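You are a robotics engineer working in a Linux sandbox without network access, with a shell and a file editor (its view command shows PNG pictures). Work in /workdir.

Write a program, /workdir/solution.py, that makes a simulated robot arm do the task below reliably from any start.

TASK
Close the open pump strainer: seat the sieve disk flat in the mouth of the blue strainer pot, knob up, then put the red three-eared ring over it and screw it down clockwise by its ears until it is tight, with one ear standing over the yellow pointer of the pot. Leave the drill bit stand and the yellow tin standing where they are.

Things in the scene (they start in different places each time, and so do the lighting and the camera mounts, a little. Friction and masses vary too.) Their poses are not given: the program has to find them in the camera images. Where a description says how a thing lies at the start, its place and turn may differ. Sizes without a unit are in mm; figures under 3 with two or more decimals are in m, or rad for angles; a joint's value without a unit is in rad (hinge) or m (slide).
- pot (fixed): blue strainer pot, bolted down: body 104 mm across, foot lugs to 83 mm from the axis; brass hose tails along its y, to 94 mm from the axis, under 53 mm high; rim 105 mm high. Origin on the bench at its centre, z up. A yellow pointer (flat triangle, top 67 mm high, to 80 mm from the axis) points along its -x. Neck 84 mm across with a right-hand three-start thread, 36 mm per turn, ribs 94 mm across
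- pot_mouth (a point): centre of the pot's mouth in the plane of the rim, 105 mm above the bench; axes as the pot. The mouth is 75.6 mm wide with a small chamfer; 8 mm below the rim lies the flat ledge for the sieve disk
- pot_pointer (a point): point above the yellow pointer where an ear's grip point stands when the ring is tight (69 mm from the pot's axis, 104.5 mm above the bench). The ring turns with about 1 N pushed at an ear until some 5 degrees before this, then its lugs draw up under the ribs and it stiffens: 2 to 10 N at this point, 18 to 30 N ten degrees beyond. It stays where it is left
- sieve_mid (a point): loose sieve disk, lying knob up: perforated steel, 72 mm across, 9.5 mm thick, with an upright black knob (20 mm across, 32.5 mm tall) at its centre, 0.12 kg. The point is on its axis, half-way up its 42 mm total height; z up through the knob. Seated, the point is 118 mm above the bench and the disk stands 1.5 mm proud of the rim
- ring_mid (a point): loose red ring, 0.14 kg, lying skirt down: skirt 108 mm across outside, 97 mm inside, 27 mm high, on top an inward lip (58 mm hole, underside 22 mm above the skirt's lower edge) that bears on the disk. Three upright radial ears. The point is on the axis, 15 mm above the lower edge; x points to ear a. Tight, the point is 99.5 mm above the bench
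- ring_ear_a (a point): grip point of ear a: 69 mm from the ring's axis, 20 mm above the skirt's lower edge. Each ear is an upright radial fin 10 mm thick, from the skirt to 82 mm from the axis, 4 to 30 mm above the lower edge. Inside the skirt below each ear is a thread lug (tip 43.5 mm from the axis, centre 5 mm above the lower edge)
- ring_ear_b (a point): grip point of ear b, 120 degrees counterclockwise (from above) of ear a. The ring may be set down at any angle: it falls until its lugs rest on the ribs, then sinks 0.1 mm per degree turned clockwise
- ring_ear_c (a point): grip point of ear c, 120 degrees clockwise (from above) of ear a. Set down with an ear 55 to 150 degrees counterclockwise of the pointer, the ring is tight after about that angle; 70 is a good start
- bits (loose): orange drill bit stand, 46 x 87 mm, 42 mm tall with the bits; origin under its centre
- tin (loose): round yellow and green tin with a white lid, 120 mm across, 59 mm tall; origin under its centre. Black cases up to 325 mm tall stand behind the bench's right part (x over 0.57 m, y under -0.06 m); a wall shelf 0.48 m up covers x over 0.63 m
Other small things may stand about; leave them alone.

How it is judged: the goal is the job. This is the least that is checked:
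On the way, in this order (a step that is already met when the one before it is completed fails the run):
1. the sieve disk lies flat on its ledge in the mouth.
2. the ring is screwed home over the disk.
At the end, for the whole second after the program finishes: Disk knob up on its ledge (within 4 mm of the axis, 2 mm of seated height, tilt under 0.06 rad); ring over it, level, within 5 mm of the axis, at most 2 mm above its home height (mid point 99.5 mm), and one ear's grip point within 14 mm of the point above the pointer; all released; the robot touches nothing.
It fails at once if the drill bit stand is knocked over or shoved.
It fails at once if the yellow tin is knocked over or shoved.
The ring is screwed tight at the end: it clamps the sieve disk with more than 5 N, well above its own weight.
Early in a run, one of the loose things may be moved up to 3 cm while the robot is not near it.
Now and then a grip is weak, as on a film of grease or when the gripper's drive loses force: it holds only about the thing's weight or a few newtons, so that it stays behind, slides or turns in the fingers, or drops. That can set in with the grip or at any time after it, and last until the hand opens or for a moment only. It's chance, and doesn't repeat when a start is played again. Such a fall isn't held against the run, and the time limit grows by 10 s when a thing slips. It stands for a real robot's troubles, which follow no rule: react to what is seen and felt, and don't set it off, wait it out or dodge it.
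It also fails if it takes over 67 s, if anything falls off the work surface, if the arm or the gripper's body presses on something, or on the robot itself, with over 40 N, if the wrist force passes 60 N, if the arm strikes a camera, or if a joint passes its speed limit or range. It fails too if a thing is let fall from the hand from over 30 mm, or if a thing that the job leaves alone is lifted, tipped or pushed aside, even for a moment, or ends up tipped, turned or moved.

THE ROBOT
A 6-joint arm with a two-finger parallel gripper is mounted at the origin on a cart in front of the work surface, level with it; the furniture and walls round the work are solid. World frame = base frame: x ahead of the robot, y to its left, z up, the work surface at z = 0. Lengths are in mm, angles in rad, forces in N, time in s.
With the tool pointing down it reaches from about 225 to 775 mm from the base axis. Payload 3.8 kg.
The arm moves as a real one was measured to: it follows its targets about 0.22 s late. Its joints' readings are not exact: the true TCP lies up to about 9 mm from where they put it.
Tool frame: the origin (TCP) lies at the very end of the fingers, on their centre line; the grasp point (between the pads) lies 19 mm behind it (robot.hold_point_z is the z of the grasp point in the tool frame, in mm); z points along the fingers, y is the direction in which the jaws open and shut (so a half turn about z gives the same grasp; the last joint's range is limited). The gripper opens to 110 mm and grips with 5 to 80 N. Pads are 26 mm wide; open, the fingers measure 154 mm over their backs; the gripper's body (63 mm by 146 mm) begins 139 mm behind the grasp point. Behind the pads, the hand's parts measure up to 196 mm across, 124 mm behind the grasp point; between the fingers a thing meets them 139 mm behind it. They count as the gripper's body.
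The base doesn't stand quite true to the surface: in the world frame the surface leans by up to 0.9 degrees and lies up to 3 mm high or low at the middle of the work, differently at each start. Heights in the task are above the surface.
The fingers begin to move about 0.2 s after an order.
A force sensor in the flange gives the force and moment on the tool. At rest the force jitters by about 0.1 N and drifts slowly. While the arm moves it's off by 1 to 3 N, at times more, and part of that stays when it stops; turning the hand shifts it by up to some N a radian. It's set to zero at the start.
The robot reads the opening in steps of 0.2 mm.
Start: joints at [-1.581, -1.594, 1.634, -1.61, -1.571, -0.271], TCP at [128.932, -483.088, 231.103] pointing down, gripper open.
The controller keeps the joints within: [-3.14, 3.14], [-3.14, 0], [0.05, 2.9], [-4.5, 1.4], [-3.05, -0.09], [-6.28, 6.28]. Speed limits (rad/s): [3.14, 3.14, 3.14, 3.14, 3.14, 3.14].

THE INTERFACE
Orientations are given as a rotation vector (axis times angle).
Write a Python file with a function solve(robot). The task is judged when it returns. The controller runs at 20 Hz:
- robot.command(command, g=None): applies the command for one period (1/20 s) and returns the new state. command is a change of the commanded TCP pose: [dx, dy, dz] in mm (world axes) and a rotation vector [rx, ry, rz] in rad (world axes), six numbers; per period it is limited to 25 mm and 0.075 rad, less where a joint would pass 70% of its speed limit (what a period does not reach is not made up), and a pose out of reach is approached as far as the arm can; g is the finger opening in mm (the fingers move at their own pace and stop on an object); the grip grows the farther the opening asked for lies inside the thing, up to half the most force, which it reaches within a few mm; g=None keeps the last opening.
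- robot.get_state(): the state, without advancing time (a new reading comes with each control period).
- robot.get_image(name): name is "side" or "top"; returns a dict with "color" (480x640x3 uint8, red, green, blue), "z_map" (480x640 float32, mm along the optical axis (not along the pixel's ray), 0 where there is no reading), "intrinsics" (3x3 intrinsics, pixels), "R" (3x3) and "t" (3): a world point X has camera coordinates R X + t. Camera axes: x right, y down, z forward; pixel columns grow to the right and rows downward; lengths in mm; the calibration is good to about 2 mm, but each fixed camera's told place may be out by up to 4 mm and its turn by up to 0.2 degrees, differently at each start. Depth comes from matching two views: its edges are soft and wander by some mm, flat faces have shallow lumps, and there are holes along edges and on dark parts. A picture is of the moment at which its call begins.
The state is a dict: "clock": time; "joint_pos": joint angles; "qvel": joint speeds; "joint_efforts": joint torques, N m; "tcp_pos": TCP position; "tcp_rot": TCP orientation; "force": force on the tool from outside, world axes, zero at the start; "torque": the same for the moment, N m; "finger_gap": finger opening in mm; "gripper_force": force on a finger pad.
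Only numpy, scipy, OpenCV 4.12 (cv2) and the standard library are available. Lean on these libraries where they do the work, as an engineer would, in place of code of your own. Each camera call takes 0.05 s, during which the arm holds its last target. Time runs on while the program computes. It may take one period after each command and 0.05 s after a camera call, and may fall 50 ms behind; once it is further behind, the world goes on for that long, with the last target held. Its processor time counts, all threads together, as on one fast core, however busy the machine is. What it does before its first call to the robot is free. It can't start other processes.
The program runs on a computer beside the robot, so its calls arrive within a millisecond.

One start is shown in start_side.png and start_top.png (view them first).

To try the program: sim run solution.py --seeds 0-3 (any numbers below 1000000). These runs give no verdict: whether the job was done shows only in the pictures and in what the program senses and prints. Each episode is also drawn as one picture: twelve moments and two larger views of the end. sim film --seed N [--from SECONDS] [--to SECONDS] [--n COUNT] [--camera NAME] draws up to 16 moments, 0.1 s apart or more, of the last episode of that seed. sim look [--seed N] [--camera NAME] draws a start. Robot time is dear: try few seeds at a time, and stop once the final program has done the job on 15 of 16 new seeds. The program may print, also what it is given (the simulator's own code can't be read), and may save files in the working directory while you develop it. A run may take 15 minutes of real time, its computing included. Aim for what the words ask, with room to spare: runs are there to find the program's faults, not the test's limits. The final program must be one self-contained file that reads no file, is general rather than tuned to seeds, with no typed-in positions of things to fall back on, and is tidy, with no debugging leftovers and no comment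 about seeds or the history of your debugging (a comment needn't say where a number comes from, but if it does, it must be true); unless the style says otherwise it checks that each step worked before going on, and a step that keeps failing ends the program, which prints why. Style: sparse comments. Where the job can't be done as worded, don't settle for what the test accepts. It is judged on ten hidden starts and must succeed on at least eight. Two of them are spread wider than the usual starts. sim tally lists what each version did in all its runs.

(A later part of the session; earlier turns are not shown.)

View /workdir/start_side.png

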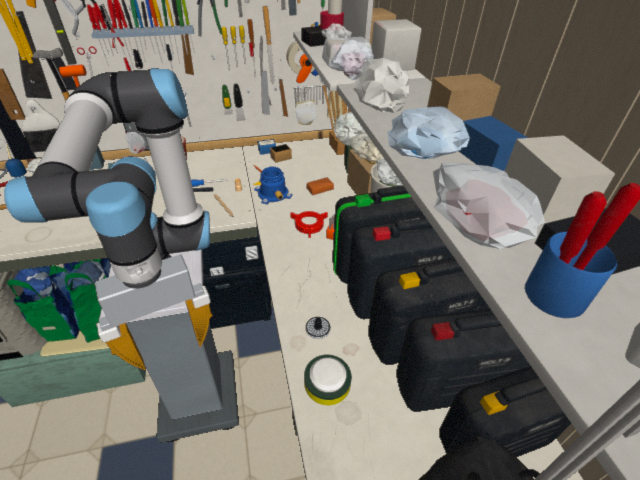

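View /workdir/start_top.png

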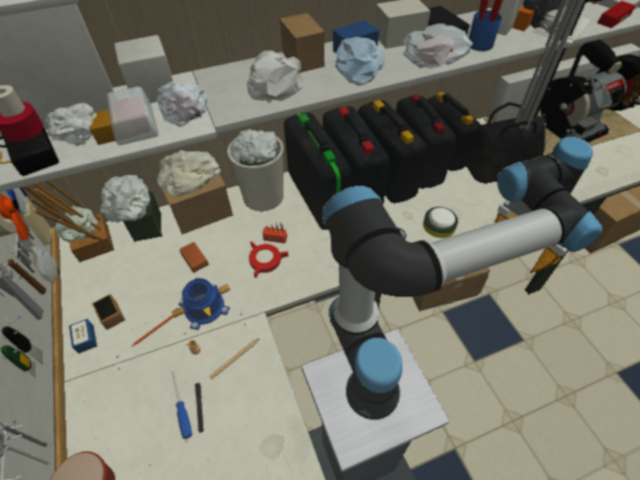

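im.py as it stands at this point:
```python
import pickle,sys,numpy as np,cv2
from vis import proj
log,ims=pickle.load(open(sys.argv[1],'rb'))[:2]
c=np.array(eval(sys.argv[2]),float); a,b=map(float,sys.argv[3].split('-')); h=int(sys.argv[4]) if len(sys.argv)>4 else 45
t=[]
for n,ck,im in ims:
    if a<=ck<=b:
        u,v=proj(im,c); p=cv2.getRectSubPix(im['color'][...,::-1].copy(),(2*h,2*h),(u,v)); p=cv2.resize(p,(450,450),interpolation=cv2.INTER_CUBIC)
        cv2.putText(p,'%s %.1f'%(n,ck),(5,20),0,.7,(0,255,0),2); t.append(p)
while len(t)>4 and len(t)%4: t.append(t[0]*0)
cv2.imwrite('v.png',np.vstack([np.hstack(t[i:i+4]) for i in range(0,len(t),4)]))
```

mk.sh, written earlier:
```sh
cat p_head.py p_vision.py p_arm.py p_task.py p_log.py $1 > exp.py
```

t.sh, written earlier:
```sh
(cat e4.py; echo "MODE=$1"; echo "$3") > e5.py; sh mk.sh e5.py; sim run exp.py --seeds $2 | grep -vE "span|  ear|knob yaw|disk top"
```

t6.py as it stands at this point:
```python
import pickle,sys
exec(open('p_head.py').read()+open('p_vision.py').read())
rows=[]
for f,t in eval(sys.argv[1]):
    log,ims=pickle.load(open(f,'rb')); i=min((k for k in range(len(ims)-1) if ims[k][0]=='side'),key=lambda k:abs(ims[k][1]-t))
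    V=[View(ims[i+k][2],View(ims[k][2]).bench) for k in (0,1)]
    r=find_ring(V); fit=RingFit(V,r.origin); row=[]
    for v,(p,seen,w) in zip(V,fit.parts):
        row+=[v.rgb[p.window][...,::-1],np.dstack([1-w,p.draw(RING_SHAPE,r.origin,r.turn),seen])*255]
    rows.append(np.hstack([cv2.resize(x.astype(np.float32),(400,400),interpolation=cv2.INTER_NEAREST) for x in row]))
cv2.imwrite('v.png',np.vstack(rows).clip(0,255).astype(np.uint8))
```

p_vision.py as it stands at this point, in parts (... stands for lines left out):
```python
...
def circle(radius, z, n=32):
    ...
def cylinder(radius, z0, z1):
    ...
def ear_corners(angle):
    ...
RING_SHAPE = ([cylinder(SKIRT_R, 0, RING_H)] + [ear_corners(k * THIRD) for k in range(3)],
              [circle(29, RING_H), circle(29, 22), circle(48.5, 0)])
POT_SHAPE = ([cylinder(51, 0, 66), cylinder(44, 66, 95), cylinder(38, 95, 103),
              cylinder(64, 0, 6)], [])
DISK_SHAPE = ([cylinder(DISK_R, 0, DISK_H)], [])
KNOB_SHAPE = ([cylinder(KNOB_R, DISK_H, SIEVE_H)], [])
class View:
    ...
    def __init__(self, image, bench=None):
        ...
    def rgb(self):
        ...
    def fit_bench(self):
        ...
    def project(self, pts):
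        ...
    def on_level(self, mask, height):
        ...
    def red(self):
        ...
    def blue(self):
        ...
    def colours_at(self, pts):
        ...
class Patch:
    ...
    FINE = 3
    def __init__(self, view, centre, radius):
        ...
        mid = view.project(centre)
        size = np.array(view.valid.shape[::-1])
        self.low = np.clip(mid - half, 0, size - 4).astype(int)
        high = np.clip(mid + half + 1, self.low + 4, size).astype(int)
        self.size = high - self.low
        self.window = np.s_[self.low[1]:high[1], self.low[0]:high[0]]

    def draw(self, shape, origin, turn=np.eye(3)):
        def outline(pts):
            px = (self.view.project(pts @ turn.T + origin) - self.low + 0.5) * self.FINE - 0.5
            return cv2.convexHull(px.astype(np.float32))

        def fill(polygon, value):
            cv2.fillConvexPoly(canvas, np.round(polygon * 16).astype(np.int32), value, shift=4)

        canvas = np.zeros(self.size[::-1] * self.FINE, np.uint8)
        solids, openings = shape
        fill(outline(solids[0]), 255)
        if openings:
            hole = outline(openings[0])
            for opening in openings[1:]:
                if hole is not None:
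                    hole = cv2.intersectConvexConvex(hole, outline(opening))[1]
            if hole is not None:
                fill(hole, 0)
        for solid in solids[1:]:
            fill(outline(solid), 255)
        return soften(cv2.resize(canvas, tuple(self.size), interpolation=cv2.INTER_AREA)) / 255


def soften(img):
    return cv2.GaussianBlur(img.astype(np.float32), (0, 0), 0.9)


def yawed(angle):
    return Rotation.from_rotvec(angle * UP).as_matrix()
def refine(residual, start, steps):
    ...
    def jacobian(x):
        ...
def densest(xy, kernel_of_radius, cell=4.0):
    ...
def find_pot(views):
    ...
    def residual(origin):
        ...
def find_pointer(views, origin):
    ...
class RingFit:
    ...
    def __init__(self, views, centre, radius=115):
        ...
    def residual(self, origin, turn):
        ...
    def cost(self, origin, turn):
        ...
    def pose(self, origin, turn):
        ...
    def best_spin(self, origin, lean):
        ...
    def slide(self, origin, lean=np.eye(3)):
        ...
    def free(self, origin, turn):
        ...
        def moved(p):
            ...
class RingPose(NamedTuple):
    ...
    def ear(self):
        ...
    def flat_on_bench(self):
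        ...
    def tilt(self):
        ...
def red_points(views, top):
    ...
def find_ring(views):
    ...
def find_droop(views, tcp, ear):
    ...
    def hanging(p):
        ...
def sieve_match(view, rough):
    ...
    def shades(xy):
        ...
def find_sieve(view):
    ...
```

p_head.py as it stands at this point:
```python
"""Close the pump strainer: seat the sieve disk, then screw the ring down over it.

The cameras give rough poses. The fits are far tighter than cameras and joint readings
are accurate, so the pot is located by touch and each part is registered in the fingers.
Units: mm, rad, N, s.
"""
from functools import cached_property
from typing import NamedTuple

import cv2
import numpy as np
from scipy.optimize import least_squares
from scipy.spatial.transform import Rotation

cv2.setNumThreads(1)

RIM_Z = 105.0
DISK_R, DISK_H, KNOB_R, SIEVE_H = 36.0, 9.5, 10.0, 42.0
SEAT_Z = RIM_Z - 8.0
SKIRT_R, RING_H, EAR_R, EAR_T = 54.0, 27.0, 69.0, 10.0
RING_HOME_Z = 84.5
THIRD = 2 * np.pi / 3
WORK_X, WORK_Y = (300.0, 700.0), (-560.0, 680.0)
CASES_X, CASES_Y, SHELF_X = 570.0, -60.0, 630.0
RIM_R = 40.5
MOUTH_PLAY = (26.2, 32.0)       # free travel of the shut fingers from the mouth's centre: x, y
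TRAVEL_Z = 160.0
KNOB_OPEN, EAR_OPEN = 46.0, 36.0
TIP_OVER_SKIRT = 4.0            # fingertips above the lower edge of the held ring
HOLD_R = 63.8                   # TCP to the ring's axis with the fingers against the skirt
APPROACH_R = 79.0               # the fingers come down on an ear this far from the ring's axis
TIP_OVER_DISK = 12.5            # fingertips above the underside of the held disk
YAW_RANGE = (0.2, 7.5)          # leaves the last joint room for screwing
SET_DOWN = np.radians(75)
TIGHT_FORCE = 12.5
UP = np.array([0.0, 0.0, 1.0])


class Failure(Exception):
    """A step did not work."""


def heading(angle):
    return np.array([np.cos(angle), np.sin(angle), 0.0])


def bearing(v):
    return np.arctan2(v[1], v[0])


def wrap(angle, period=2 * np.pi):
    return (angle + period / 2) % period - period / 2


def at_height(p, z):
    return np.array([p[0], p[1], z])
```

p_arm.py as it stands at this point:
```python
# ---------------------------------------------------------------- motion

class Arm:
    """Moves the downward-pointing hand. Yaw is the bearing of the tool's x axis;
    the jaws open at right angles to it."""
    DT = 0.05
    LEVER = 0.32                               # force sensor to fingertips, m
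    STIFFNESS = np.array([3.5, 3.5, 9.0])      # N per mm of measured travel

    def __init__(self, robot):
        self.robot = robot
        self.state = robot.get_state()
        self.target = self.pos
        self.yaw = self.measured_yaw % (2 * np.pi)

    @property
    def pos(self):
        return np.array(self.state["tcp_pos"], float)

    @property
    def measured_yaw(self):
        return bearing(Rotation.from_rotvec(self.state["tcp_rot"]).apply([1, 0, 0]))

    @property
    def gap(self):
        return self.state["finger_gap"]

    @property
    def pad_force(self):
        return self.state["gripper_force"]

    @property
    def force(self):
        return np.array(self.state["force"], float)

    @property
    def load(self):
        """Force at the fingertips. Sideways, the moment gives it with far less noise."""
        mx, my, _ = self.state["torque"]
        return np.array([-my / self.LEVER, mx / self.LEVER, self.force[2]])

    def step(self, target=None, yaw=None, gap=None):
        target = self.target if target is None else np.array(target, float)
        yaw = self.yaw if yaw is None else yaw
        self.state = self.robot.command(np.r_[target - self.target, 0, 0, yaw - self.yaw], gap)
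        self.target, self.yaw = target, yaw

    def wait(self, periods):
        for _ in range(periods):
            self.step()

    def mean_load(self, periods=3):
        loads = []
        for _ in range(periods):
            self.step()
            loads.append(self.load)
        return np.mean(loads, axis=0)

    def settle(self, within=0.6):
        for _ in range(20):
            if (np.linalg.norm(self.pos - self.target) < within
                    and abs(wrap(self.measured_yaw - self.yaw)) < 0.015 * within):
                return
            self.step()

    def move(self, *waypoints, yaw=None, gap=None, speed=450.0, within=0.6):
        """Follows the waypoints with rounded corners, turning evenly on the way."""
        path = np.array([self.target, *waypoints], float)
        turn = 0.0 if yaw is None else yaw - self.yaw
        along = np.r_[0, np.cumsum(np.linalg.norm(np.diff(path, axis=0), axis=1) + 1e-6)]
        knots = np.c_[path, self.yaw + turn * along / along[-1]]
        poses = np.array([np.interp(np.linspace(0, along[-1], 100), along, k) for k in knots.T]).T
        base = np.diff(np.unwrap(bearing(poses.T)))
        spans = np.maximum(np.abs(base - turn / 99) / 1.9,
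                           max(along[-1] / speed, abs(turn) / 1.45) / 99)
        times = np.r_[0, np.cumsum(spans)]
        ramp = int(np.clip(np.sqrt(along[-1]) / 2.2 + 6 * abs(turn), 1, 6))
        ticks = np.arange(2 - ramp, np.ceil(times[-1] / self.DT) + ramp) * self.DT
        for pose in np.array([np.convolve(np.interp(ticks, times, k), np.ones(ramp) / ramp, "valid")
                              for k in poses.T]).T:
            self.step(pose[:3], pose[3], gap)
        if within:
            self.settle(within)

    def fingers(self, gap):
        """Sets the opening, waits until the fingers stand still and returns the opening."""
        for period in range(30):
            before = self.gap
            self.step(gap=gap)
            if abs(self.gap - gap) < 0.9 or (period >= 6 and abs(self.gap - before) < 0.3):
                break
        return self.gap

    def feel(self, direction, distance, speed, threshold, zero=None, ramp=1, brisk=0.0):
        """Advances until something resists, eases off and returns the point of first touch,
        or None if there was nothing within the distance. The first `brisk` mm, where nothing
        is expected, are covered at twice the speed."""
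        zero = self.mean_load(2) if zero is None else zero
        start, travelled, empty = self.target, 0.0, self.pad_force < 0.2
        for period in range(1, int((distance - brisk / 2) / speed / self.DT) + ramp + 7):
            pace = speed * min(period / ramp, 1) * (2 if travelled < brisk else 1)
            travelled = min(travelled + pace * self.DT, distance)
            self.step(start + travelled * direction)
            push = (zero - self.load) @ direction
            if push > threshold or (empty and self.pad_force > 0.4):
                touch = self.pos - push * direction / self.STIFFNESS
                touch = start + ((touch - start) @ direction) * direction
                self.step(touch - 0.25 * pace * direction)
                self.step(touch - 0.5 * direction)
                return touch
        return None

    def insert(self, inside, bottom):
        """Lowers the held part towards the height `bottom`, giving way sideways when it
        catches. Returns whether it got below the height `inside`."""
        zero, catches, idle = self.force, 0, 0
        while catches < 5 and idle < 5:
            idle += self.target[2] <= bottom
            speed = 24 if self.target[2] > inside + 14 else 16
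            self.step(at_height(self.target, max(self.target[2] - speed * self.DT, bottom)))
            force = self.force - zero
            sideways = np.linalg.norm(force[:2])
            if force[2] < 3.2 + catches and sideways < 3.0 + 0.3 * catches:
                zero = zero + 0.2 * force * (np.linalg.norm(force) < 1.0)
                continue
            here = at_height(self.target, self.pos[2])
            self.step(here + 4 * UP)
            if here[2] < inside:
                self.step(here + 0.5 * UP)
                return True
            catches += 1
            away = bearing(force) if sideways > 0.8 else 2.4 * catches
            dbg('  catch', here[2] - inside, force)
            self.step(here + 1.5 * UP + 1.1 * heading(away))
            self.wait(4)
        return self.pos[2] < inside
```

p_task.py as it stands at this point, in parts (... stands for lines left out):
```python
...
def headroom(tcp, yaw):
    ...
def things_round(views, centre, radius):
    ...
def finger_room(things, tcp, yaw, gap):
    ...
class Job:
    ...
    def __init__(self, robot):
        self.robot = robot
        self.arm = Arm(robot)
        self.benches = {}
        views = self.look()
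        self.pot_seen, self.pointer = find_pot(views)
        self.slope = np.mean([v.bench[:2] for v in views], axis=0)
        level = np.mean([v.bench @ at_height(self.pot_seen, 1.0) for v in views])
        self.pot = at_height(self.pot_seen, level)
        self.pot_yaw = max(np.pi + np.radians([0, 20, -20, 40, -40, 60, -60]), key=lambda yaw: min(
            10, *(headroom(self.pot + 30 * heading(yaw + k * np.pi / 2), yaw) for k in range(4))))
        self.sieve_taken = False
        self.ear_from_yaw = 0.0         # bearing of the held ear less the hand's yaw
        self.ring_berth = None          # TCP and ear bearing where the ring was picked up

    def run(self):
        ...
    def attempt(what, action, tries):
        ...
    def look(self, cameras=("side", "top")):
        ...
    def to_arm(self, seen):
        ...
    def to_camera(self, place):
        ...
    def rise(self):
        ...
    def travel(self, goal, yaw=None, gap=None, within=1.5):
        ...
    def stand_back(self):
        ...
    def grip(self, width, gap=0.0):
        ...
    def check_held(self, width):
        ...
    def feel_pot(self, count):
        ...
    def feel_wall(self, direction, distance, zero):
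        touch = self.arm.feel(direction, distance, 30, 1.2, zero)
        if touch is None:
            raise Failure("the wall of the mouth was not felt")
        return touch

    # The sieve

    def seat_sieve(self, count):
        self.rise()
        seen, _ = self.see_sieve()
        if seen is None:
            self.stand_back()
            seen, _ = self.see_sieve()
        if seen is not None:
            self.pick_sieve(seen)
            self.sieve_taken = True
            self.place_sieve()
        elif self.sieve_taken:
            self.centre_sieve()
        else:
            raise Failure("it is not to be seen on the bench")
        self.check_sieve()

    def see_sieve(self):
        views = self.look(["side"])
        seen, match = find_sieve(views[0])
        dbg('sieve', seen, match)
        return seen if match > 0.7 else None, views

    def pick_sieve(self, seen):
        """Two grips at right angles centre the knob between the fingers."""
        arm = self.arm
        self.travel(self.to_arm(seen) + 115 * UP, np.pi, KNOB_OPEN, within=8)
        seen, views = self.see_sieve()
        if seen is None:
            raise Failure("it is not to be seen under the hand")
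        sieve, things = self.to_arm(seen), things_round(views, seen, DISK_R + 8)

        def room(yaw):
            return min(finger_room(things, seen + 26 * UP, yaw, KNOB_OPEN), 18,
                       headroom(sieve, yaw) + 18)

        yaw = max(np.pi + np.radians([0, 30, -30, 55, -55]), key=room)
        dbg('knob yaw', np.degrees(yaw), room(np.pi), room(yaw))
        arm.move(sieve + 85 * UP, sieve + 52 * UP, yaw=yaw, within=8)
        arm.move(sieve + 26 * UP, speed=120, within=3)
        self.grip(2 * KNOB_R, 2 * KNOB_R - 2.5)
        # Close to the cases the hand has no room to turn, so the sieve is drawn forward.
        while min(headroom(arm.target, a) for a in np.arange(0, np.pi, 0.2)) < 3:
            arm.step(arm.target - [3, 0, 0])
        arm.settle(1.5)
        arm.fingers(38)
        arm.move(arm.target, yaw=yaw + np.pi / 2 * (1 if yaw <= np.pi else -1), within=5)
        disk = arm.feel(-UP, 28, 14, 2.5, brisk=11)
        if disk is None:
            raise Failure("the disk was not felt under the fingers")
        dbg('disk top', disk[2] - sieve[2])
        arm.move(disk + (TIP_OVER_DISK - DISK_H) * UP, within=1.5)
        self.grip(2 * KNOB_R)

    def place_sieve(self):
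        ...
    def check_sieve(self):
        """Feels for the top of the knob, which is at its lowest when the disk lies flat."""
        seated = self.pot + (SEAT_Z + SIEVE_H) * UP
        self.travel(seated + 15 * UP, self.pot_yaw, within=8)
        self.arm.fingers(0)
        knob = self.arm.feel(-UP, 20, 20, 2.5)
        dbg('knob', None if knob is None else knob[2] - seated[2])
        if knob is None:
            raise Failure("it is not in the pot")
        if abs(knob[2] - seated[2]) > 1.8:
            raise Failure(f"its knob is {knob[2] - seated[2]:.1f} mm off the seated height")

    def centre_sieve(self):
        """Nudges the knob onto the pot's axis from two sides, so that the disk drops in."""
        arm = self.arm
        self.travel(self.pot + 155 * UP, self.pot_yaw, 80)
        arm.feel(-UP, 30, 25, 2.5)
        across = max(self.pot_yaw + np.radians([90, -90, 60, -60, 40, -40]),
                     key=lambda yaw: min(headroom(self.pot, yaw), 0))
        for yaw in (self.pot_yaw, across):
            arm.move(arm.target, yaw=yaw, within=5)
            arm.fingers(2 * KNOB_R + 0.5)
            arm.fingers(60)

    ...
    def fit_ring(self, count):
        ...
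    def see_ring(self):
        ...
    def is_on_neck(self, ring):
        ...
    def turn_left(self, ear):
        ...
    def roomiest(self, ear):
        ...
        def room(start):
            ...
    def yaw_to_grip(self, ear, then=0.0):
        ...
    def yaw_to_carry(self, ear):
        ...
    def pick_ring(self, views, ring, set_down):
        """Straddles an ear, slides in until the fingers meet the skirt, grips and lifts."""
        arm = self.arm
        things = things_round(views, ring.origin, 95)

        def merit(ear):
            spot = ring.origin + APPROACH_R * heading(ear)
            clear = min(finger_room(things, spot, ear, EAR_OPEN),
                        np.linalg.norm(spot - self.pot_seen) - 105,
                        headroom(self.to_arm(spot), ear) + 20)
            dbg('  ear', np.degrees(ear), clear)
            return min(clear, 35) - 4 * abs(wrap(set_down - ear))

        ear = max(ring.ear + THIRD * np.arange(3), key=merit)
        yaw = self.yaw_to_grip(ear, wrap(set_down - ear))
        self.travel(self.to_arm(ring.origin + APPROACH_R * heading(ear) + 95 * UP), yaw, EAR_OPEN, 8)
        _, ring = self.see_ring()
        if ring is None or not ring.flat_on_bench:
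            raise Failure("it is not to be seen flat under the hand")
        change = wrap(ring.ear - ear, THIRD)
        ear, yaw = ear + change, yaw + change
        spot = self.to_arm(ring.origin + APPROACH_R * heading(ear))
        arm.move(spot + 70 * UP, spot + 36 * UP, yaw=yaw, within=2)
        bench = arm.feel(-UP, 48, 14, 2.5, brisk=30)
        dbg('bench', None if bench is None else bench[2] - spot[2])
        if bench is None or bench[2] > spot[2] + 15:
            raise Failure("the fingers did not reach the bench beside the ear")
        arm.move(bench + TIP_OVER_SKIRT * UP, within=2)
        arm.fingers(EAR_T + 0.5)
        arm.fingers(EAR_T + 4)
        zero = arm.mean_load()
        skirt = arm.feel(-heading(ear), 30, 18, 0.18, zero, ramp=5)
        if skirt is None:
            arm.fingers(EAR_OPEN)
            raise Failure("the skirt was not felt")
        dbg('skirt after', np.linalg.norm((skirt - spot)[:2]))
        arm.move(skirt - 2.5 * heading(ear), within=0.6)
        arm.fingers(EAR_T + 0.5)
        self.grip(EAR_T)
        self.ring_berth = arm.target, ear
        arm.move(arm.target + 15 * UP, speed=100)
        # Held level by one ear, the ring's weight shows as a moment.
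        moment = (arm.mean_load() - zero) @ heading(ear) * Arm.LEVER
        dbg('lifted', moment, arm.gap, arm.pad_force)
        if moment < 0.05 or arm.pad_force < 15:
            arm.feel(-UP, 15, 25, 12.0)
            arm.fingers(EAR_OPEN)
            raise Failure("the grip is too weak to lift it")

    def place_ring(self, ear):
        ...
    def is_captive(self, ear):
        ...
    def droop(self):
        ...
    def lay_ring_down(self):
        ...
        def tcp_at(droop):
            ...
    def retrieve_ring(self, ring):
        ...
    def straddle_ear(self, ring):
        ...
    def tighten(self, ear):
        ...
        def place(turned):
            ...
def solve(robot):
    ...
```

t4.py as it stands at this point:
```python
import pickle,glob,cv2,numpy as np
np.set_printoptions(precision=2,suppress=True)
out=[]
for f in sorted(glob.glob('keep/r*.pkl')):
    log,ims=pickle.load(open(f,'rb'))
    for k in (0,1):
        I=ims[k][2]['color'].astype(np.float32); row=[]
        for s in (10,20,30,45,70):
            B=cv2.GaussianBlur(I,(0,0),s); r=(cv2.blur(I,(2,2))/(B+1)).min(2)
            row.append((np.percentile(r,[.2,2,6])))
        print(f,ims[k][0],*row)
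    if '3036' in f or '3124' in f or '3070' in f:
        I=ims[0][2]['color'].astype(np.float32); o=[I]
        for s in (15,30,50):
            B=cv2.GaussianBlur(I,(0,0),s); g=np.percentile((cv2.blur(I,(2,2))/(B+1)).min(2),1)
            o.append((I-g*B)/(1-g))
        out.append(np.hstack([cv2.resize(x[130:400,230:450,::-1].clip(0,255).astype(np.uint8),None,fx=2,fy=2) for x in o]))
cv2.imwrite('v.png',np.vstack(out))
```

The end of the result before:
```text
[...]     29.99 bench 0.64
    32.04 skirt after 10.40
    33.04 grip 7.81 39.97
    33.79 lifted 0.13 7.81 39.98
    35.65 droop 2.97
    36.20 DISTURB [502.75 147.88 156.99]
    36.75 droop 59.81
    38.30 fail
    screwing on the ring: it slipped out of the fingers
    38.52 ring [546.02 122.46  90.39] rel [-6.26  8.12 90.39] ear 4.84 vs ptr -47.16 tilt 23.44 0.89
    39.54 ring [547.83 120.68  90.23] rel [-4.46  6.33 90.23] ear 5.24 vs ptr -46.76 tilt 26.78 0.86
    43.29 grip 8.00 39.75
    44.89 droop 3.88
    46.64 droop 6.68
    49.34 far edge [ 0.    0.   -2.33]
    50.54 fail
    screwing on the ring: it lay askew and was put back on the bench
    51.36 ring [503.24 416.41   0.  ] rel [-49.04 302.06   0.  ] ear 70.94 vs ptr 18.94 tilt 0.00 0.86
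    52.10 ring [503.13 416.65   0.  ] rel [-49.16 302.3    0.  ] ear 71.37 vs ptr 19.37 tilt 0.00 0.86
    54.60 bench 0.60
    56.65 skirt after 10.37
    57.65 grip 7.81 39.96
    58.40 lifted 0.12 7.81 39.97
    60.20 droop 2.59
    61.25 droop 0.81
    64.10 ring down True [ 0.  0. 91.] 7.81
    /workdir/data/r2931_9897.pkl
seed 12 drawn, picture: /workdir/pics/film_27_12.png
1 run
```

```bash
cd /workdir; python3 - <<'E'
s=open('p_vision.py').read()
a=s.index("    def draw(self"); b=s.index("def soften")
s=s[:a]+'''    def draw(self, shape, origin, turn=np.eye(3)):
        def hull(pts):
            px = (self.view.project(pts @ turn.T + origin) - self.low + 0.5) * self.FINE - 0.5
            outline = cv2.convexHull(np.round(px * 16).astype(np.int32))
            blank = np.zeros(self.size[::-1] * self.FINE, np.uint8)
            return cv2.fillConvexPoly(blank, outline, 255, shift=4)

        solids, openings = shape
        canvas = hull(solids[0])
        if openings:
            canvas &= ~reduce(np.bitwise_and, map(hull, openings))
        canvas = reduce(np.bitwise_or, map(hull, solids[1:]), canvas)
        return soften(cv2.resize(canvas, tuple(self.size), interpolation=cv2.INTER_AREA)) / 255


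'''+s[b:]
open('p_vision.py','w').write(s)
h=open('p_head.py').read().replace("import cached_property","import cached_property, reduce")
open('p_head.py','w').write(h)
E
cat >> e4.py <<'E'
def sieve_only(self):
    arm=self.arm
    swing = np.linspace(bearing(arm.target), -0.55, 4)[1:]
    arm.move(*[at_height(470 * heading(a), arm.target[2] - 30) for a in swing], self.pot + RIM_R * heading(self.pot_yaw) + TRAVEL_Z * UP, yaw=self.pot_yaw, gap=0, within=None)
    self.feel_pot(0)
    self.attempt("sieve", self.seat_sieve, 3)
def ring_once(self):
    a=self.attempt; self.attempt=lambda w,f,n:a(w,f,1)
    try: ring_only(self)
    finally: self.stand_back(); self.see_ring()
sieve_near=lambda a:a.gap>12 and a.pos[2]>100 and np.linalg.norm((a.pos-J.pot)[:2])<45
E
sh t.sh "(ring_high,9.7,8)" 13 "Job.run=ring_once"; sh t.sh "(sieve_near,22,6)" 14 "Job.run=sieve_only";  sh t.sh "(sieve_mid,22,6)" 15 "Job.run=sieve_only"
```

```text
seed 13: ran (32.3 s, 0.5 s of it while the program computed)
  peaks (forces smoothed over 0.04 s; joint_speed as a share of its limit): {'wrist_N': 12.73, 'joint_speed': 0.49}
  printed:
    11.00 pot [511.11  47.63   3.98] -> [510.81  51.74  -2.49] rim 5.80 pointer 178.00 yaw 180.00
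    11.54 ring [551.72 209.65   0.  ] rel [ 40.61 162.02   0.  ] ear 39.66 vs ptr -18.34 tilt 0.00 0.87
    13.00 ring [551.2  210.11   0.  ] rel [ 40.09 162.49   0.  ] ear 40.30 vs ptr -17.70 tilt 0.00 0.87
    15.55 bench -0.17
    17.55 skirt after 9.60
    18.55 grip 7.81 39.98
    19.30 lifted 0.13 7.81 39.99
    20.00 DISTURB [489.03 236.85 146.  ]
    21.40 droop 39.90
    22.55 droop 40.55
    24.35 droop 40.56
    27.30 far edge [ 0.    0.   -5.15]
    29.40 fail
    ring: it turned in the fingers and was put back
    31.00 ring [559.32 212.07   0.  ] rel [ 48.21 164.44   0.  ] ear 41.16 vs ptr -16.84 tilt 0.00 0.87
    stopped: ring failed 1 times
    /workdir/data/r3151_9653.pkl
seed 13 drawn, picture: /workdir/pics/film_28_13.png
1 run
seed 14: ran (30.7 s, 0.1 s of it while the program computed)
  peaks (forces smoothed over 0.04 s; joint_speed as a share of its limit): {'wrist_N': 16.88, 'joint_speed': 0.46}
  printed:
    11.55 pot [498.45 312.85  -1.49] -> [496.63 313.33  -5.7 ] rim 5.58 pointer 218.00 yaw 180.00
    11.90 sieve [ 524.51 -298.71    0.  ] 0.9756565
    14.00 sieve [ 524.12 -299.18    0.  ] 0.96472204
    15.50 grip 17.86 5.07
    20.05 grip 16.74 40.00
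    23.40 DISTURB [497.22 276.56 142.02]
    24.55   catch 25.19 [-1.86 -0.26  9.04]
    25.10   catch 25.16 [-1.64 -0.41  8.94]
    25.65   catch 25.15 [-1.98 -0.54  8.58]
    26.20   catch 25.14 [-1.62 -0.62  8.67]
    26.75   catch 25.11 [-1.26 -0.82  8.19]
    27.00 seat False [-5.17 -1.7  30.11] 0.37
    29.40 knob 0.20
    done: the sieve is seated and the ring is tight
    /workdir/data/r3055_9725.pkl
seed 14 drawn, picture: /workdir/pics/film_29_14.png
1 run
seed 15: ran (45.24 s, 0.44 s of it while the program computed)
  peaks (forces smoothed over 0.04 s; joint_speed as a share of its limit): {'wrist_N': 14.6, 'joint_speed': 0.46}
  printed:
    11.65 pot [469.53 206.61   4.74] -> [463.03 207.54  -2.72] rim 5.73 pointer 166.00 yaw 180.00
    12.00 sieve [ 417.84 -216.35    0.  ] 0.94454145
    13.70 sieve [ 417.35 -217.14    0.  ] 0.9538978
    15.20 grip 17.86 5.47
    18.80 grip 16.74 40.00
    21.00 DISTURB [435.14 -35.8  144.75]
    22.60 fail
    sieve: it slipped out of the fingers
    22.77 sieve None 0.00
    23.65 sieve None 0.00
    33.20 knob None
    33.20 fail
    sieve: it is not in the pot
    33.48 sieve None 0.00
    34.39 sieve None 0.00
    43.94 knob None
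    43.94 fail
    sieve: it is not in the pot
    stopped: sieve failed 3 times
    /workdir/data/r3111_9664.pkl
seed 15 drawn, picture: /workdir/pics/film_30_15.png
1 run
```

```bash
cd /workdir; cp data/r*.pkl keep/; python3 im.py data/r3111_9664.pkl 460,130,20 22-24 60; sim film --seed 15 --from 21 --to 22.5 --n 12 --camera side
```

View /workdir/v.png

```text
picture: /workdir/pics/part_1_15.png
```

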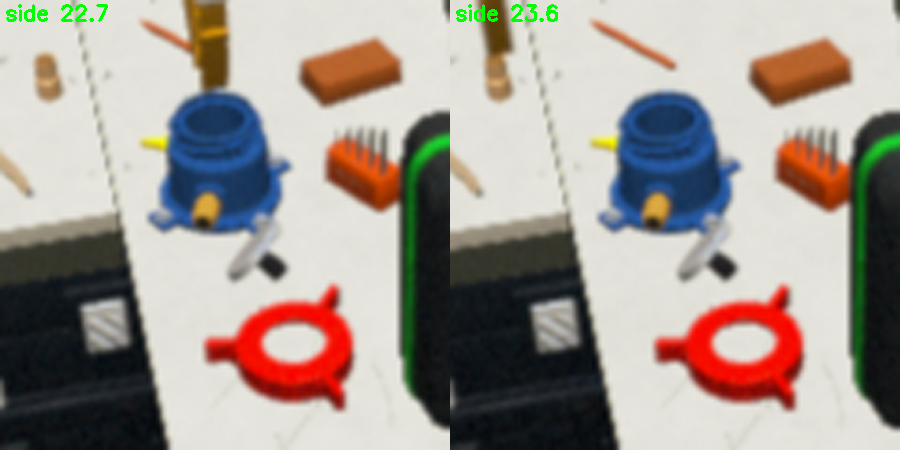

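```bash
cd /workdir; python3 - <<'E'
s=open('p_arm.py').read()
s=s.replace("while catches < 5 and idle < 5:","while catches < 5 and idle < 5 and self.gap > 3:")
open('p_arm.py','w').write(s)
E
sh mk.sh; sim run exp.py --seeds 20-25 | grep -vE "span|  ear|knob yaw|disk top|grip 17|drawn"; cp data/r*.pkl keep/
```

```text
seed 20: ran (48.18 s, 0.68 s of it while the program computed)
  peaks (forces smoothed over 0.04 s; joint_speed as a share of its limit): {'wrist_N': 22.36, 'joint_speed': 0.46}
  printed:
    10.98 pot [494.67 232.84  -0.43] -> [488.06 244.23  -5.54] rim 6.28 pointer 194.00 yaw 180.00
    11.33 sieve [ 440.14 -205.81    0.  ] 0.91911495
    13.12 sieve [ 440.05 -203.86    0.  ] 0.89808625
    18.22 grip 16.74 40.00
    23.82 seat True [-0.   0.   0.4] 16.74
    26.37 knob 0.38
    26.71 ring [509.91 -16.91   0.  ] rel [  15.24 -249.75    0.  ] ear 20.44 vs ptr -53.56 tilt 0.00 0.91
    28.20 ring [510.51 -16.96   0.  ] rel [  15.84 -249.8     0.  ] ear 20.25 vs ptr -53.75 tilt 0.00 0.90
    30.75 bench 0.67
    33.25 skirt after 17.71
    34.25 grip 7.81 39.96
    35.00 lifted 0.09 7.81 39.97
    37.62 droop 0.99
    38.52 droop 3.09
    41.37 ring down True [ 0.  0. 91.] 7.81
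    45.37 turned; left -2.78 13.07 14.14
    46.88 ring [493.59 234.23  83.41] rel [-1.07  1.39 83.41] ear 73.42 vs ptr -0.58 tilt 0.21 0.87
    done: the sieve is seated and the ring is tight
    /workdir/data/r2884_10041.pkl
seed 21: ran (49.86 s, 0.81 s of it while the program computed)
  peaks (forces smoothed over 0.04 s; joint_speed as a share of its limit): {'wrist_N': 13.63, 'joint_speed': 0.46}
  printed:
    12.06 pot [451.84 339.62   3.76] -> [447.86 340.97  -3.29] rim 6.36 pointer 168.00 yaw 180.00
    12.41 sieve [ 463.35 -285.92    0.  ] 0.9687943
    14.51 sieve [ 463.64 -285.7     0.  ] 0.9654865
    19.46 grip 16.74 39.98
    25.56 seat True [-0.   -0.    1.07] 16.74
    28.11 knob -0.03
    28.61 ring [565.29  33.64   0.  ] rel [ 113.45 -305.98    0.  ] ear 33.79 vs ptr -14.21 tilt 0.00 0.91
    30.26 ring [565.77  34.45   0.  ] rel [ 113.93 -305.16    0.  ] ear 34.88 vs ptr -13.12 tilt 0.00 0.89
    32.76 bench 1.14
    35.11 skirt after 15.04
    36.11 grip 7.81 40.00
    36.86 lifted 0.08 7.81 40.07
    38.91 droop 4.39
    39.96 droop 0.56
    42.81 ring down True [ 0.  0. 91.] 7.81
    47.16 turned; left -5.76 12.99 14.14
    48.56 ring [453.03 347.48  80.01] rel [ 1.2   7.86 80.01] ear 44.29 vs ptr -3.71 tilt 1.94 0.88
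    done: the sieve is seated and the ring is tight
    /workdir/data/r3128_9675.pkl
seed 22: ran (48.27 s, 0.47 s of it while the program computed)
  peaks (forces smoothed over 0.04 s; joint_speed as a share of its limit): {'wrist_N': 16.36, 'joint_speed': 0.46}
  printed:
    11.15 pot [524.48 159.51   3.66] -> [522.51 169.88  -5.6 ] rim 6.52 pointer 204.00 yaw 180.00
    11.50 sieve [ 414.8  -313.58    0.  ] 0.9700361
    13.30 sieve [ 415.2 -313.3    0. ] 0.97013724
    18.35 grip 16.74 40.00
    24.10 seat True [0.   0.   0.39] 16.74
    26.65 knob -0.04
    26.99 ring [550.24 -13.12   0.  ] rel [  25.77 -172.63    0.  ] ear 27.61 vs ptr -56.39 tilt 0.00 0.91
    28.39 ring [550.88 -13.65   0.  ] rel [  26.4  -173.16    0.  ] ear 26.90 vs ptr -57.10 tilt 0.00 0.92
    30.94 bench 0.77
    33.24 skirt after 14.05
    34.24 grip 7.81 40.08
    34.99 lifted 0.08 7.81 40.19
    37.59 droop 2.84
    38.41 droop 3.38
    41.36 ring down True [ 0.    0.   92.01] 7.81
    45.46 turned; left -3.64 12.83 14.14
    46.97 ring [527.62 165.69  80.66] rel [ 3.14  6.19 80.66] ear 82.77 vs ptr -1.23 tilt 0.46 0.92
    done: the sieve is seated and the ring is tight
    /workdir/data/r2918_9764.pkl
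seed 23: ran (46.26 s, 0.66 s of it while the program computed)
  peaks (forces smoothed over 0.04 s; joint_speed as a share of its limit): {'wrist_N': 22.51, 'joint_speed': 0.47}
  printed:
    10.43 pot [496.62 105.38   0.04] -> [498.27 117.28  -1.92] rim 6.20 pointer 168.00 yaw 180.00
    10.78 sieve [ 476.   -300.29    0.  ] 0.9731376
    12.43 sieve [ 475.83 -301.24    0.  ] 0.97679126
    17.53 grip 16.74 40.00
    23.03 seat True [ 0.   -0.    0.35] 16.74
    25.58 knob 0.33
    25.91 ring [480.51 260.77   0.  ] rel [-16.11 155.39   0.  ] ear 68.45 vs ptr 20.45 tilt 0.00 0.84
    27.41 ring [479.9  261.43   0.  ] rel [-16.72 156.05   0.  ] ear 67.77 vs ptr 19.77 tilt 0.00 0.79
    29.91 bench 0.88
    31.86 skirt after 7.58
    32.86 grip 7.81 39.99
    33.61 lifted 0.07 7.81 39.99
    35.26 droop 3.37
    36.37 droop 0.45
    39.27 ring down True [ 0.  0. 91.] 7.81
    43.47 turned; left -4.49 13.46 14.14
    44.96 ring [495.99 109.35  87.83] rel [-0.63  3.96 87.83] ear 45.55 vs ptr -2.45 tilt 1.81 0.88
    done: the sieve is seated and the ring is tight
    /workdir/data/r2868_9819.pkl
seed 24: ran (47.0 s, 0.3 s of it while the program computed)
  peaks (forces smoothed over 0.04 s; joint_speed as a share of its limit): {'wrist_N': 14.6, 'joint_speed': 0.46}
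  printed:
    10.85 pot [500.64  71.27  -0.82] -> [492.7   72.38  -0.55] rim 4.94 pointer 194.00 yaw 180.00
    11.20 sieve [ 533.02 -211.43    0.  ] 0.9759642
    12.60 sieve [ 532.08 -213.8     0.  ] 0.9579283
    18.80 grip 16.74 40.00
    23.95 seat True [-0.   0.   0.4] 16.74
    26.50 knob -0.73
    26.82 ring [490.08 258.52   0.  ] rel [-10.56 187.24   0.  ] ear 55.96 vs ptr -18.04 tilt 0.00 0.86
    28.24 ring [492.02 257.55   0.  ] rel [ -8.63 186.28   0.  ] ear 56.01 vs ptr -17.99 tilt 0.00 0.84
    30.79 bench -0.03
    33.09 skirt after 15.00
    34.09 grip 8.00 39.99
    34.84 lifted 0.10 7.81 39.99
    36.04 droop -1.83
    36.99 droop -1.59
    39.84 ring down True [ 0.  0. 91.] 7.81
    43.99 turned; left -3.99 13.04 14.14
    45.70 ring [501.35  69.11  81.45] rel [ 0.71 -2.16 81.45] ear 71.38 vs ptr -2.62 tilt 2.05 0.89
    done: the sieve is seated and the ring is tight
    /workdir/data/r3031_9803.pkl
seed 25: ran (46.76 s, 0.46 s of it while the program computed)
  peaks (forces smoothed over 0.04 s; joint_speed as a share of its limit): {'wrist_N': 14.41, 'joint_speed': 0.47}
  printed:
    10.60 pot [489.64 -15.7    3.35] -> [489.27  -9.04  -2.68] rim 6.33 pointer 182.00 yaw 180.00
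    10.95 sieve [ 503.57 -223.59    0.  ] 0.96159357
    12.20 sieve [ 503.54 -223.78    0.  ] 0.9639477
    17.85 grip 16.74 39.97
    22.75 seat True [-0.    0.    1.08] 16.74
    25.30 knob 0.16
    25.59 ring [444.54 189.18   0.  ] rel [-45.1  204.88   0.  ] ear 80.84 vs ptr 18.84 tilt 0.00 0.88
    27.57 ring [444.39 188.83   0.  ] rel [-45.25 204.53   0.  ] ear 81.63 vs ptr 19.63 tilt 0.00 0.88
    30.07 bench 0.56
    32.57 skirt after 18.62
    33.57 grip 8.00 39.92
    34.32 lifted 0.10 7.81 39.98
    35.97 droop -0.56
    37.02 droop -1.34
    39.87 ring down True [ 0.  0. 91.] 7.81
    43.72 turned; left -1.41 13.19 14.14
    45.46 ring [492.2  -16.93  83.34] rel [ 2.56 -1.23 83.34] ear 62.83 vs ptr 0.83 tilt 2.89 0.92
    done: the sieve is seated and the ring is tight
    /workdir/data/r2936_10043.pkl
6 run
```

```bash
cd /workdir; python3 - <<'E'
s=open('p_task.py').read()
s=s.replace("moment < 0.05","moment < 0.035")
s=s.replace('''        views = self.look(["side"])
        seen, match = find_sieve(views[0])
        dbg('sieve', seen, match)
        return seen if match > 0.7 else None, views
''','''        for camera in ("side", "top"):
            views = self.look([camera])
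            seen, match = find_sieve(views[0])
            dbg('sieve', camera, seen, match)
            if match > 0.7:
                return seen, views
        return None, views
''')
s=s.replace('''        elif self.sieve_taken:
            self.centre_sieve()
        else:
            raise Failure("it is not to be seen on the bench")''','''        elif self.sieve_taken:
            self.centre_sieve()
        else:
            raise Failure("it is not to be seen knob up on the bench")''')
s=s.replace('''        if knob is None:
            raise Failure("it is not in the pot")''','''        if knob is None:
            self.sieve_taken = not self.sieve_nudged
            raise Failure("it is not in the pot")''') if 0 else s
open('p_task.py','w').write(s)
h=open('p_head.py').read().replace("APPROACH_R = 79.0","APPROACH_R = 80.0").replace("46.0, 36.0","46.0, 40.0")
open('p_head.py','w').write(h)
E
cat > t7.py <<'E'
import pickle,glob
exec(open('p_head.py').read()+open('p_vision.py').read())
np.set_printoptions(precision=1,suppress=True)
for f in sorted(glob.glob('keep/r*.pkl')):
    log,ims=pickle.load(open(f,'rb')); b=View(ims[1][2]).bench
    print(f,find_sieve(View(ims[0][2]))[0],[(round(ck),s[0],round(float(s[1]),2)) for n,ck,im in ims if n=='top' for s in [find_sieve(View(im,b))] if s[1]>0.3])
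E
OPENBLAS_NUM_THREADS=1 python3 t7.py
sh t.sh "(lambda a:0,0,0)" 16 "
_ins=Arm.insert
def ins(self,i,b):
    if self.gap>12:
        self.move(self.target+[6,3,0]); self.feel(-UP,45,20,3.0); return False
    return _ins(self,i,b)
Arm.insert=ins
Job.run=sieve_only"
sh t.sh "(ring_pot,10.3,30)" 17
sh t.sh "(lambda a:0,0,0)" 18 "
_t=Job.tighten; C=[]
def tg(self,ear):
    C.append(1); p=self.pointer
    if len(C)==1: self.pointer-=0.42
    try: _t(self,ear)
    finally: self.pointer=p
Job.tighten=tg"
```

```text
keep/r2642_9686.pkl [ 458.3 -282.4    0. ] [(25, array([ 425.8, -437.9,    0. ]), 0.39)]
keep/r2743_9448.pkl [ 498.5 -125.6    0. ] []
keep/r2780_9682.pkl [ 494.4 -305.4    0. ] [(12, array([ 494.2, -331.8,    0. ]), 0.93)]
keep/r2868_9819.pkl [ 476.  -301.2    0. ] []
keep/r2884_10041.pkl [ 458.8 -195.3    0. ] []
keep/r2918_9764.pkl [ 425.4 -325.7    0. ] []
keep/r2931_9897.pkl [ 467.9 -237.4    0. ] [(51, array([ 422.5, -457.1,    0. ]), 0.55), (52, array([524. , 663.8,   0. ]), 0.78)]
keep/r2931_9909.pkl [ 439.8 -292.8    0. ] [(0, array([523.9, 663.4,   0. ]), 0.8), (30, array([525.2, 663.9,   0. ]), 0.85)]
keep/r2936_10043.pkl [ 503.9 -222.     0. ] []
keep/r2954_9962.pkl [ 432.1 -129.7    0. ] [(0, array([524.7, 661.7,   0. ]), 0.82), (52, array([521.9, 663.2,   0. ]), 0.87)]
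keep/r2985_9712.pkl [ 445.  -186.4    0. ] []
keep/r3031_9803.pkl [ 509.1 -211.8    0. ] []
keep/r3036_9617.pkl [ 482.5 -210.2    0. ] []
keep/r3055_9725.pkl [ 524.  -299.1    0. ] []
keep/r3070_9799.pkl [ 436.8 -172.8    0. ] []
keep/r3089_9910.pkl [ 483.7 -299.8    0. ] []
keep/r3099_9582.pkl [ 496.9 -296.5    0. ] []
keep/r3111_9664.pkl [ 430.1 -191.6    0. ] []
keep/r3124_9815.pkl [ 419. -249.    0.] []
keep/r3128_9675.pkl [ 463.2 -286.     0. ] [(28, array([ 469.7, -479.5,    0. ]), 0.43), (48, array([526.4, 665. ,   0. ]), 0.76)]
keep/r3151_9653.pkl [ 501.3 -124.3    0. ] []
seed 16: ran (48.72 s, 0.97 s of it while the program computed)
  peaks (forces smoothed over 0.04 s; joint_speed as a share of its limit): {'wrist_N': 12.54, 'joint_speed': 0.57}
  printed:
    10.90 pot [531.09  34.37   4.55] -> [530.31  43.71  -1.29] rim 6.21 pointer 182.00 yaw 140.00
    11.31 sieve side [ 506.28 -130.66    0.  ] 0.96552074
    12.61 sieve side [ 505.52 -130.5     0.  ] 0.9615119
    14.11 grip 17.86 5.00
    18.36 grip 16.74 40.00
    23.81 seat False [6.   3.   8.33] 16.74
    26.06 knob 4.35
    26.06 fail
    sieve: its knob is 4.4 mm off the seated height
    26.28 sieve side None 0.00
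    26.44 sieve top None 0.00
    27.35 sieve side None 0.00
    27.48 sieve top None 0.00
    36.68 knob 2.71
    36.68 fail
    sieve: its knob is 2.7 mm off the seated height
    36.85 sieve side None 0.00
    37.01 sieve top None 0.00
    38.00 sieve side [ 508.92 -488.4     0.  ] 0.23495507
    38.22 sieve top None 0.00
    47.42 knob 2.72
    47.42 fail
    sieve: its knob is 2.7 mm off the seated height
    stopped: sieve failed 3 times
    /workdir/data/r3157_9904.pkl
seed 16 drawn, picture: /workdir/pics/film_37_16.png
1 run
seed 17: ran (52.02 s, 0.52 s of it while the program computed)
  peaks (forces smoothed over 0.04 s; joint_speed as a share of its limit): {'wrist_N': 17.52, 'joint_speed': 0.61}
  printed:
    11.30 pot [446.86 314.23   1.72] -> [442.8  316.08   2.07] rim 5.12 pointer 184.00 yaw 180.00
    11.65 sieve side [ 443.59 -171.06    0.  ] 0.9744306
    13.50 sieve side [ 443.23 -170.75    0.  ] 0.9790358
    15.00 grip 17.86 5.23
    18.65 grip 16.74 40.00
    24.35 seat True [-0.    0.    0.94] 16.74
    26.90 knob -0.36
    27.20 ring [504.86  43.71   0.  ] rel [  58.   -270.52    0.  ] ear -4.70 vs ptr 51.30 tilt 0.00 0.92
    29.07 ring [503.83  44.34   0.  ] rel [  56.97 -269.89    0.  ] ear -4.32 vs ptr 51.68 tilt 0.00 0.94
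    31.62 bench -0.07
    34.33 skirt after 22.16
    35.33 grip 8.00 40.00
    36.08 lifted 0.11 7.81 39.99
    37.48 droop 2.20
    38.58 droop 0.87
    39.13 DISTURB [430.45 253.34 134.97]
    40.93   catch 2.03 [-4.01 -1.7  13.21]
    41.53   catch 1.88 [-1.89 -2.75 10.54]
    41.93   catch 3.23 [ 3.49  1.48 -0.92]
    42.63   catch 1.79 [-4.55 -3.02 15.21]
    43.23   catch 1.73 [ 0.05 -0.78  9.54]
    43.48 ring down False [-0.61 -2.1  99.73] 7.63
    44.93 captive [430.42 253.47 105.81] [430.15 252.04 105.81]
    49.33 turned; left -3.20 12.74 14.14
    50.72 ring [447.13 315.52  84.46] rel [ 0.27  1.29 84.46] ear 62.51 vs ptr -1.49 tilt 1.02 0.91
    done: the sieve is seated and the ring is tight
    /workdir/data/r2871_9710.pkl
seed 17 drawn, picture: /workdir/pics/film_38_17.png
1 run
seed 18: ran (60.79 s, 0.44 s of it while the program computed)
  peaks (forces smoothed over 0.04 s; joint_speed as a share of its limit): {'wrist_N': 17.14, 'joint_speed': 0.46}
  printed:
    11.53 pot [524.75 276.78   4.18] -> [519.37 276.89  -0.43] rim 4.94 pointer 168.00 yaw 180.00
    11.88 sieve side [ 439.11 -183.21    0.  ] 0.9770818
    13.68 sieve side [ 439.05 -184.69    0.  ] 0.95739985
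    15.18 grip 17.86 5.44
    18.73 grip 16.74 40.00
    24.43 seat True [0.   0.   0.36] 16.74
    26.98 knob -0.11
    27.25 ring [575.71  50.36   0.  ] rel [  50.96 -226.42    0.  ] ear 1.78 vs ptr -46.22 tilt 0.00 0.89
    28.92 ring [575.21  48.85   0.  ] rel [  50.46 -227.94    0.  ] ear 1.21 vs ptr -46.79 tilt 0.00 0.90
    31.47 bench 0.36
    33.77 skirt after 14.05
    34.77 grip 7.81 39.96
    35.52 lifted 0.07 7.81 39.96
    37.97 droop 5.47
    38.82 droop 3.78
    41.67 ring down True [ 0.  0. 91.] 7.81
    45.17 turned; left 17.22 15.49 14.14
    48.87 fail
    screwing on the ring: it jammed before the pointer and was turned back
    49.28 ring [523.22 274.33  93.71] rel [-1.53 -2.45 93.71] ear 10.88 vs ptr -37.12 tilt 7.15 0.91
    50.28 ring [524.79 274.51  89.55] rel [ 0.04 -2.28 89.55] ear 12.86 vs ptr -35.14 tilt 5.25 0.86
    58.08 turned; left -5.60 12.84 30.13
    59.49 ring [523.22 278.34  81.21] rel [-1.53  1.56 81.21] ear 42.49 vs ptr -5.51 tilt 1.84 0.88
    done: the sieve is seated and the ring is tight
    /workdir/data/r2723_9942.pkl
seed 18 drawn, picture: /workdir/pics/film_39_18.png
1 run
```

```bash
cd /workdir; python3 - <<'E'
s=open('p_task.py').read()
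a=s.index("    def seat_sieve"); b=s.index("    def pick_sieve")
s=s[:a]+'''    def seat_sieve(self, count):
        if self.knob_felt:
            self.centre_sieve()
        else:
            self.fetch_sieve()
        self.check_sieve()

    def fetch_sieve(self):
        self.rise()
        _, seen = self.see_sieve()
        if seen is None:
            self.stand_back()
            _, seen = self.see_sieve()
        if seen is not None:
            self.pick_sieve(seen)
            self.sieve_taken = True
            self.place_sieve()
        elif self.sieve_taken:
            # It may have fallen on the pot, too far out for its knob to be felt.
            self.sieve_taken = False
            self.centre_sieve()
        else:
            raise Failure("it is not to be seen knob up on the bench")

    def see_sieve(self):
        views = self.look(["side"])
        seen, match = find_sieve(views[0])
        dbg('sieve', seen, match)
        return views, seen if match > 0.7 else None

'''+s[b:]
s=s.replace("seen, views = self.see_sieve()","views, seen = self.see_sieve()")
s=s.replace("        self.sieve_taken = False\n        self.ear_from","        self.sieve_taken = self.knob_felt = False\n        self.ear_from")
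s=s.replace('''        if knob is None:
            raise Failure("it is not in the pot")''','''        self.knob_felt = knob is not None
        if knob is None:
            raise Failure("it is not in the pot")''')
s=s.replace('''        """Nudges the knob onto the pot's axis from two sides, so that the disk drops in."""''','''        """Grips the knob on the pot's axis from two sides, which levels the disk and
        brings it over the mouth."""''')
s=s.replace('''self.pot_yaw, 80)
        arm.feel(-UP, 30, 25, 2.5)''','''self.pot_yaw, 70)
        arm.feel(-UP, 35, 14, 2.5, brisk=25)''')
s=s.replace('''            arm.fingers(2 * KNOB_R + 0.5)
            arm.fingers(60)''','''            arm.fingers(2 * KNOB_R - 4)
            arm.wait(3)
            arm.fingers(KNOB_OPEN)''')
open('p_task.py','w').write(s)
h=open('p_head.py').read().replace("APPROACH_R = 80.0","APPROACH_R = 79.0")
open('p_head.py','w').write(h)
E
sh t.sh "(lambda a:0,0,0)" 16-17 "
_ins=Arm.insert
def ins(self,i,b):
    if self.gap>12:
        self.move(self.target+[6,3,0]); self.feel(-UP,45,20,3.0); return False
    return _ins(self,i,b)
Arm.insert=ins
Job.run=sieve_only"
```

```text
seed 16: ran (36.7 s, 0.05 s of it while the program computed)
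  peaks (forces smoothed over 0.04 s; joint_speed as a share of its limit): {'wrist_N': 13.88, 'joint_speed': 0.57}
  printed:
    10.90 pot [531.09  34.37   4.55] -> [530.31  43.71  -1.29] rim 6.21 pointer 182.00 yaw 140.00
    11.25 sieve [ 506.28 -130.66    0.  ] 0.96552074
    12.55 sieve [ 505.8 -129.9    0. ] 0.97012645
    14.05 grip 17.86 4.98
    18.35 grip 16.74 40.00
    23.80 seat False [6.  3.  8.4] 16.74
    26.05 knob 4.37
    26.05 fail
    sieve: its knob is 4.4 mm off the seated height
    35.40 knob 0.11
    done: the sieve is seated and the ring is tight
    /workdir/data/r3157_9904.pkl
seed 17: ran (37.35 s)
  peaks (forces smoothed over 0.04 s; joint_speed as a share of its limit): {'wrist_N': 10.72, 'joint_speed': 0.46}
  printed:
    11.25 pot [446.86 314.23   1.72] -> [442.8  316.07   2.06] rim 5.09 pointer 184.00 yaw 180.00
    11.60 sieve [ 443.39 -170.04    0.  ] 0.98187023
    13.45 sieve [ 443.29 -170.49    0.  ] 0.9819232
    14.95 grip 17.86 5.24
    18.60 grip 16.74 40.00
    24.50 seat False [6.  3.  7.9] 16.74
    26.75 knob 4.39
    26.75 fail
    sieve: its knob is 4.4 mm off the seated height
    36.05 knob -0.42
    done: the sieve is seated and the ring is tight
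    /workdir/data/r2871_9710.pkl
seed 16 drawn, picture: /workdir/pics/film_41_16.png
seed 17 drawn, picture: /workdir/pics/film_41_17.png
2 run
```

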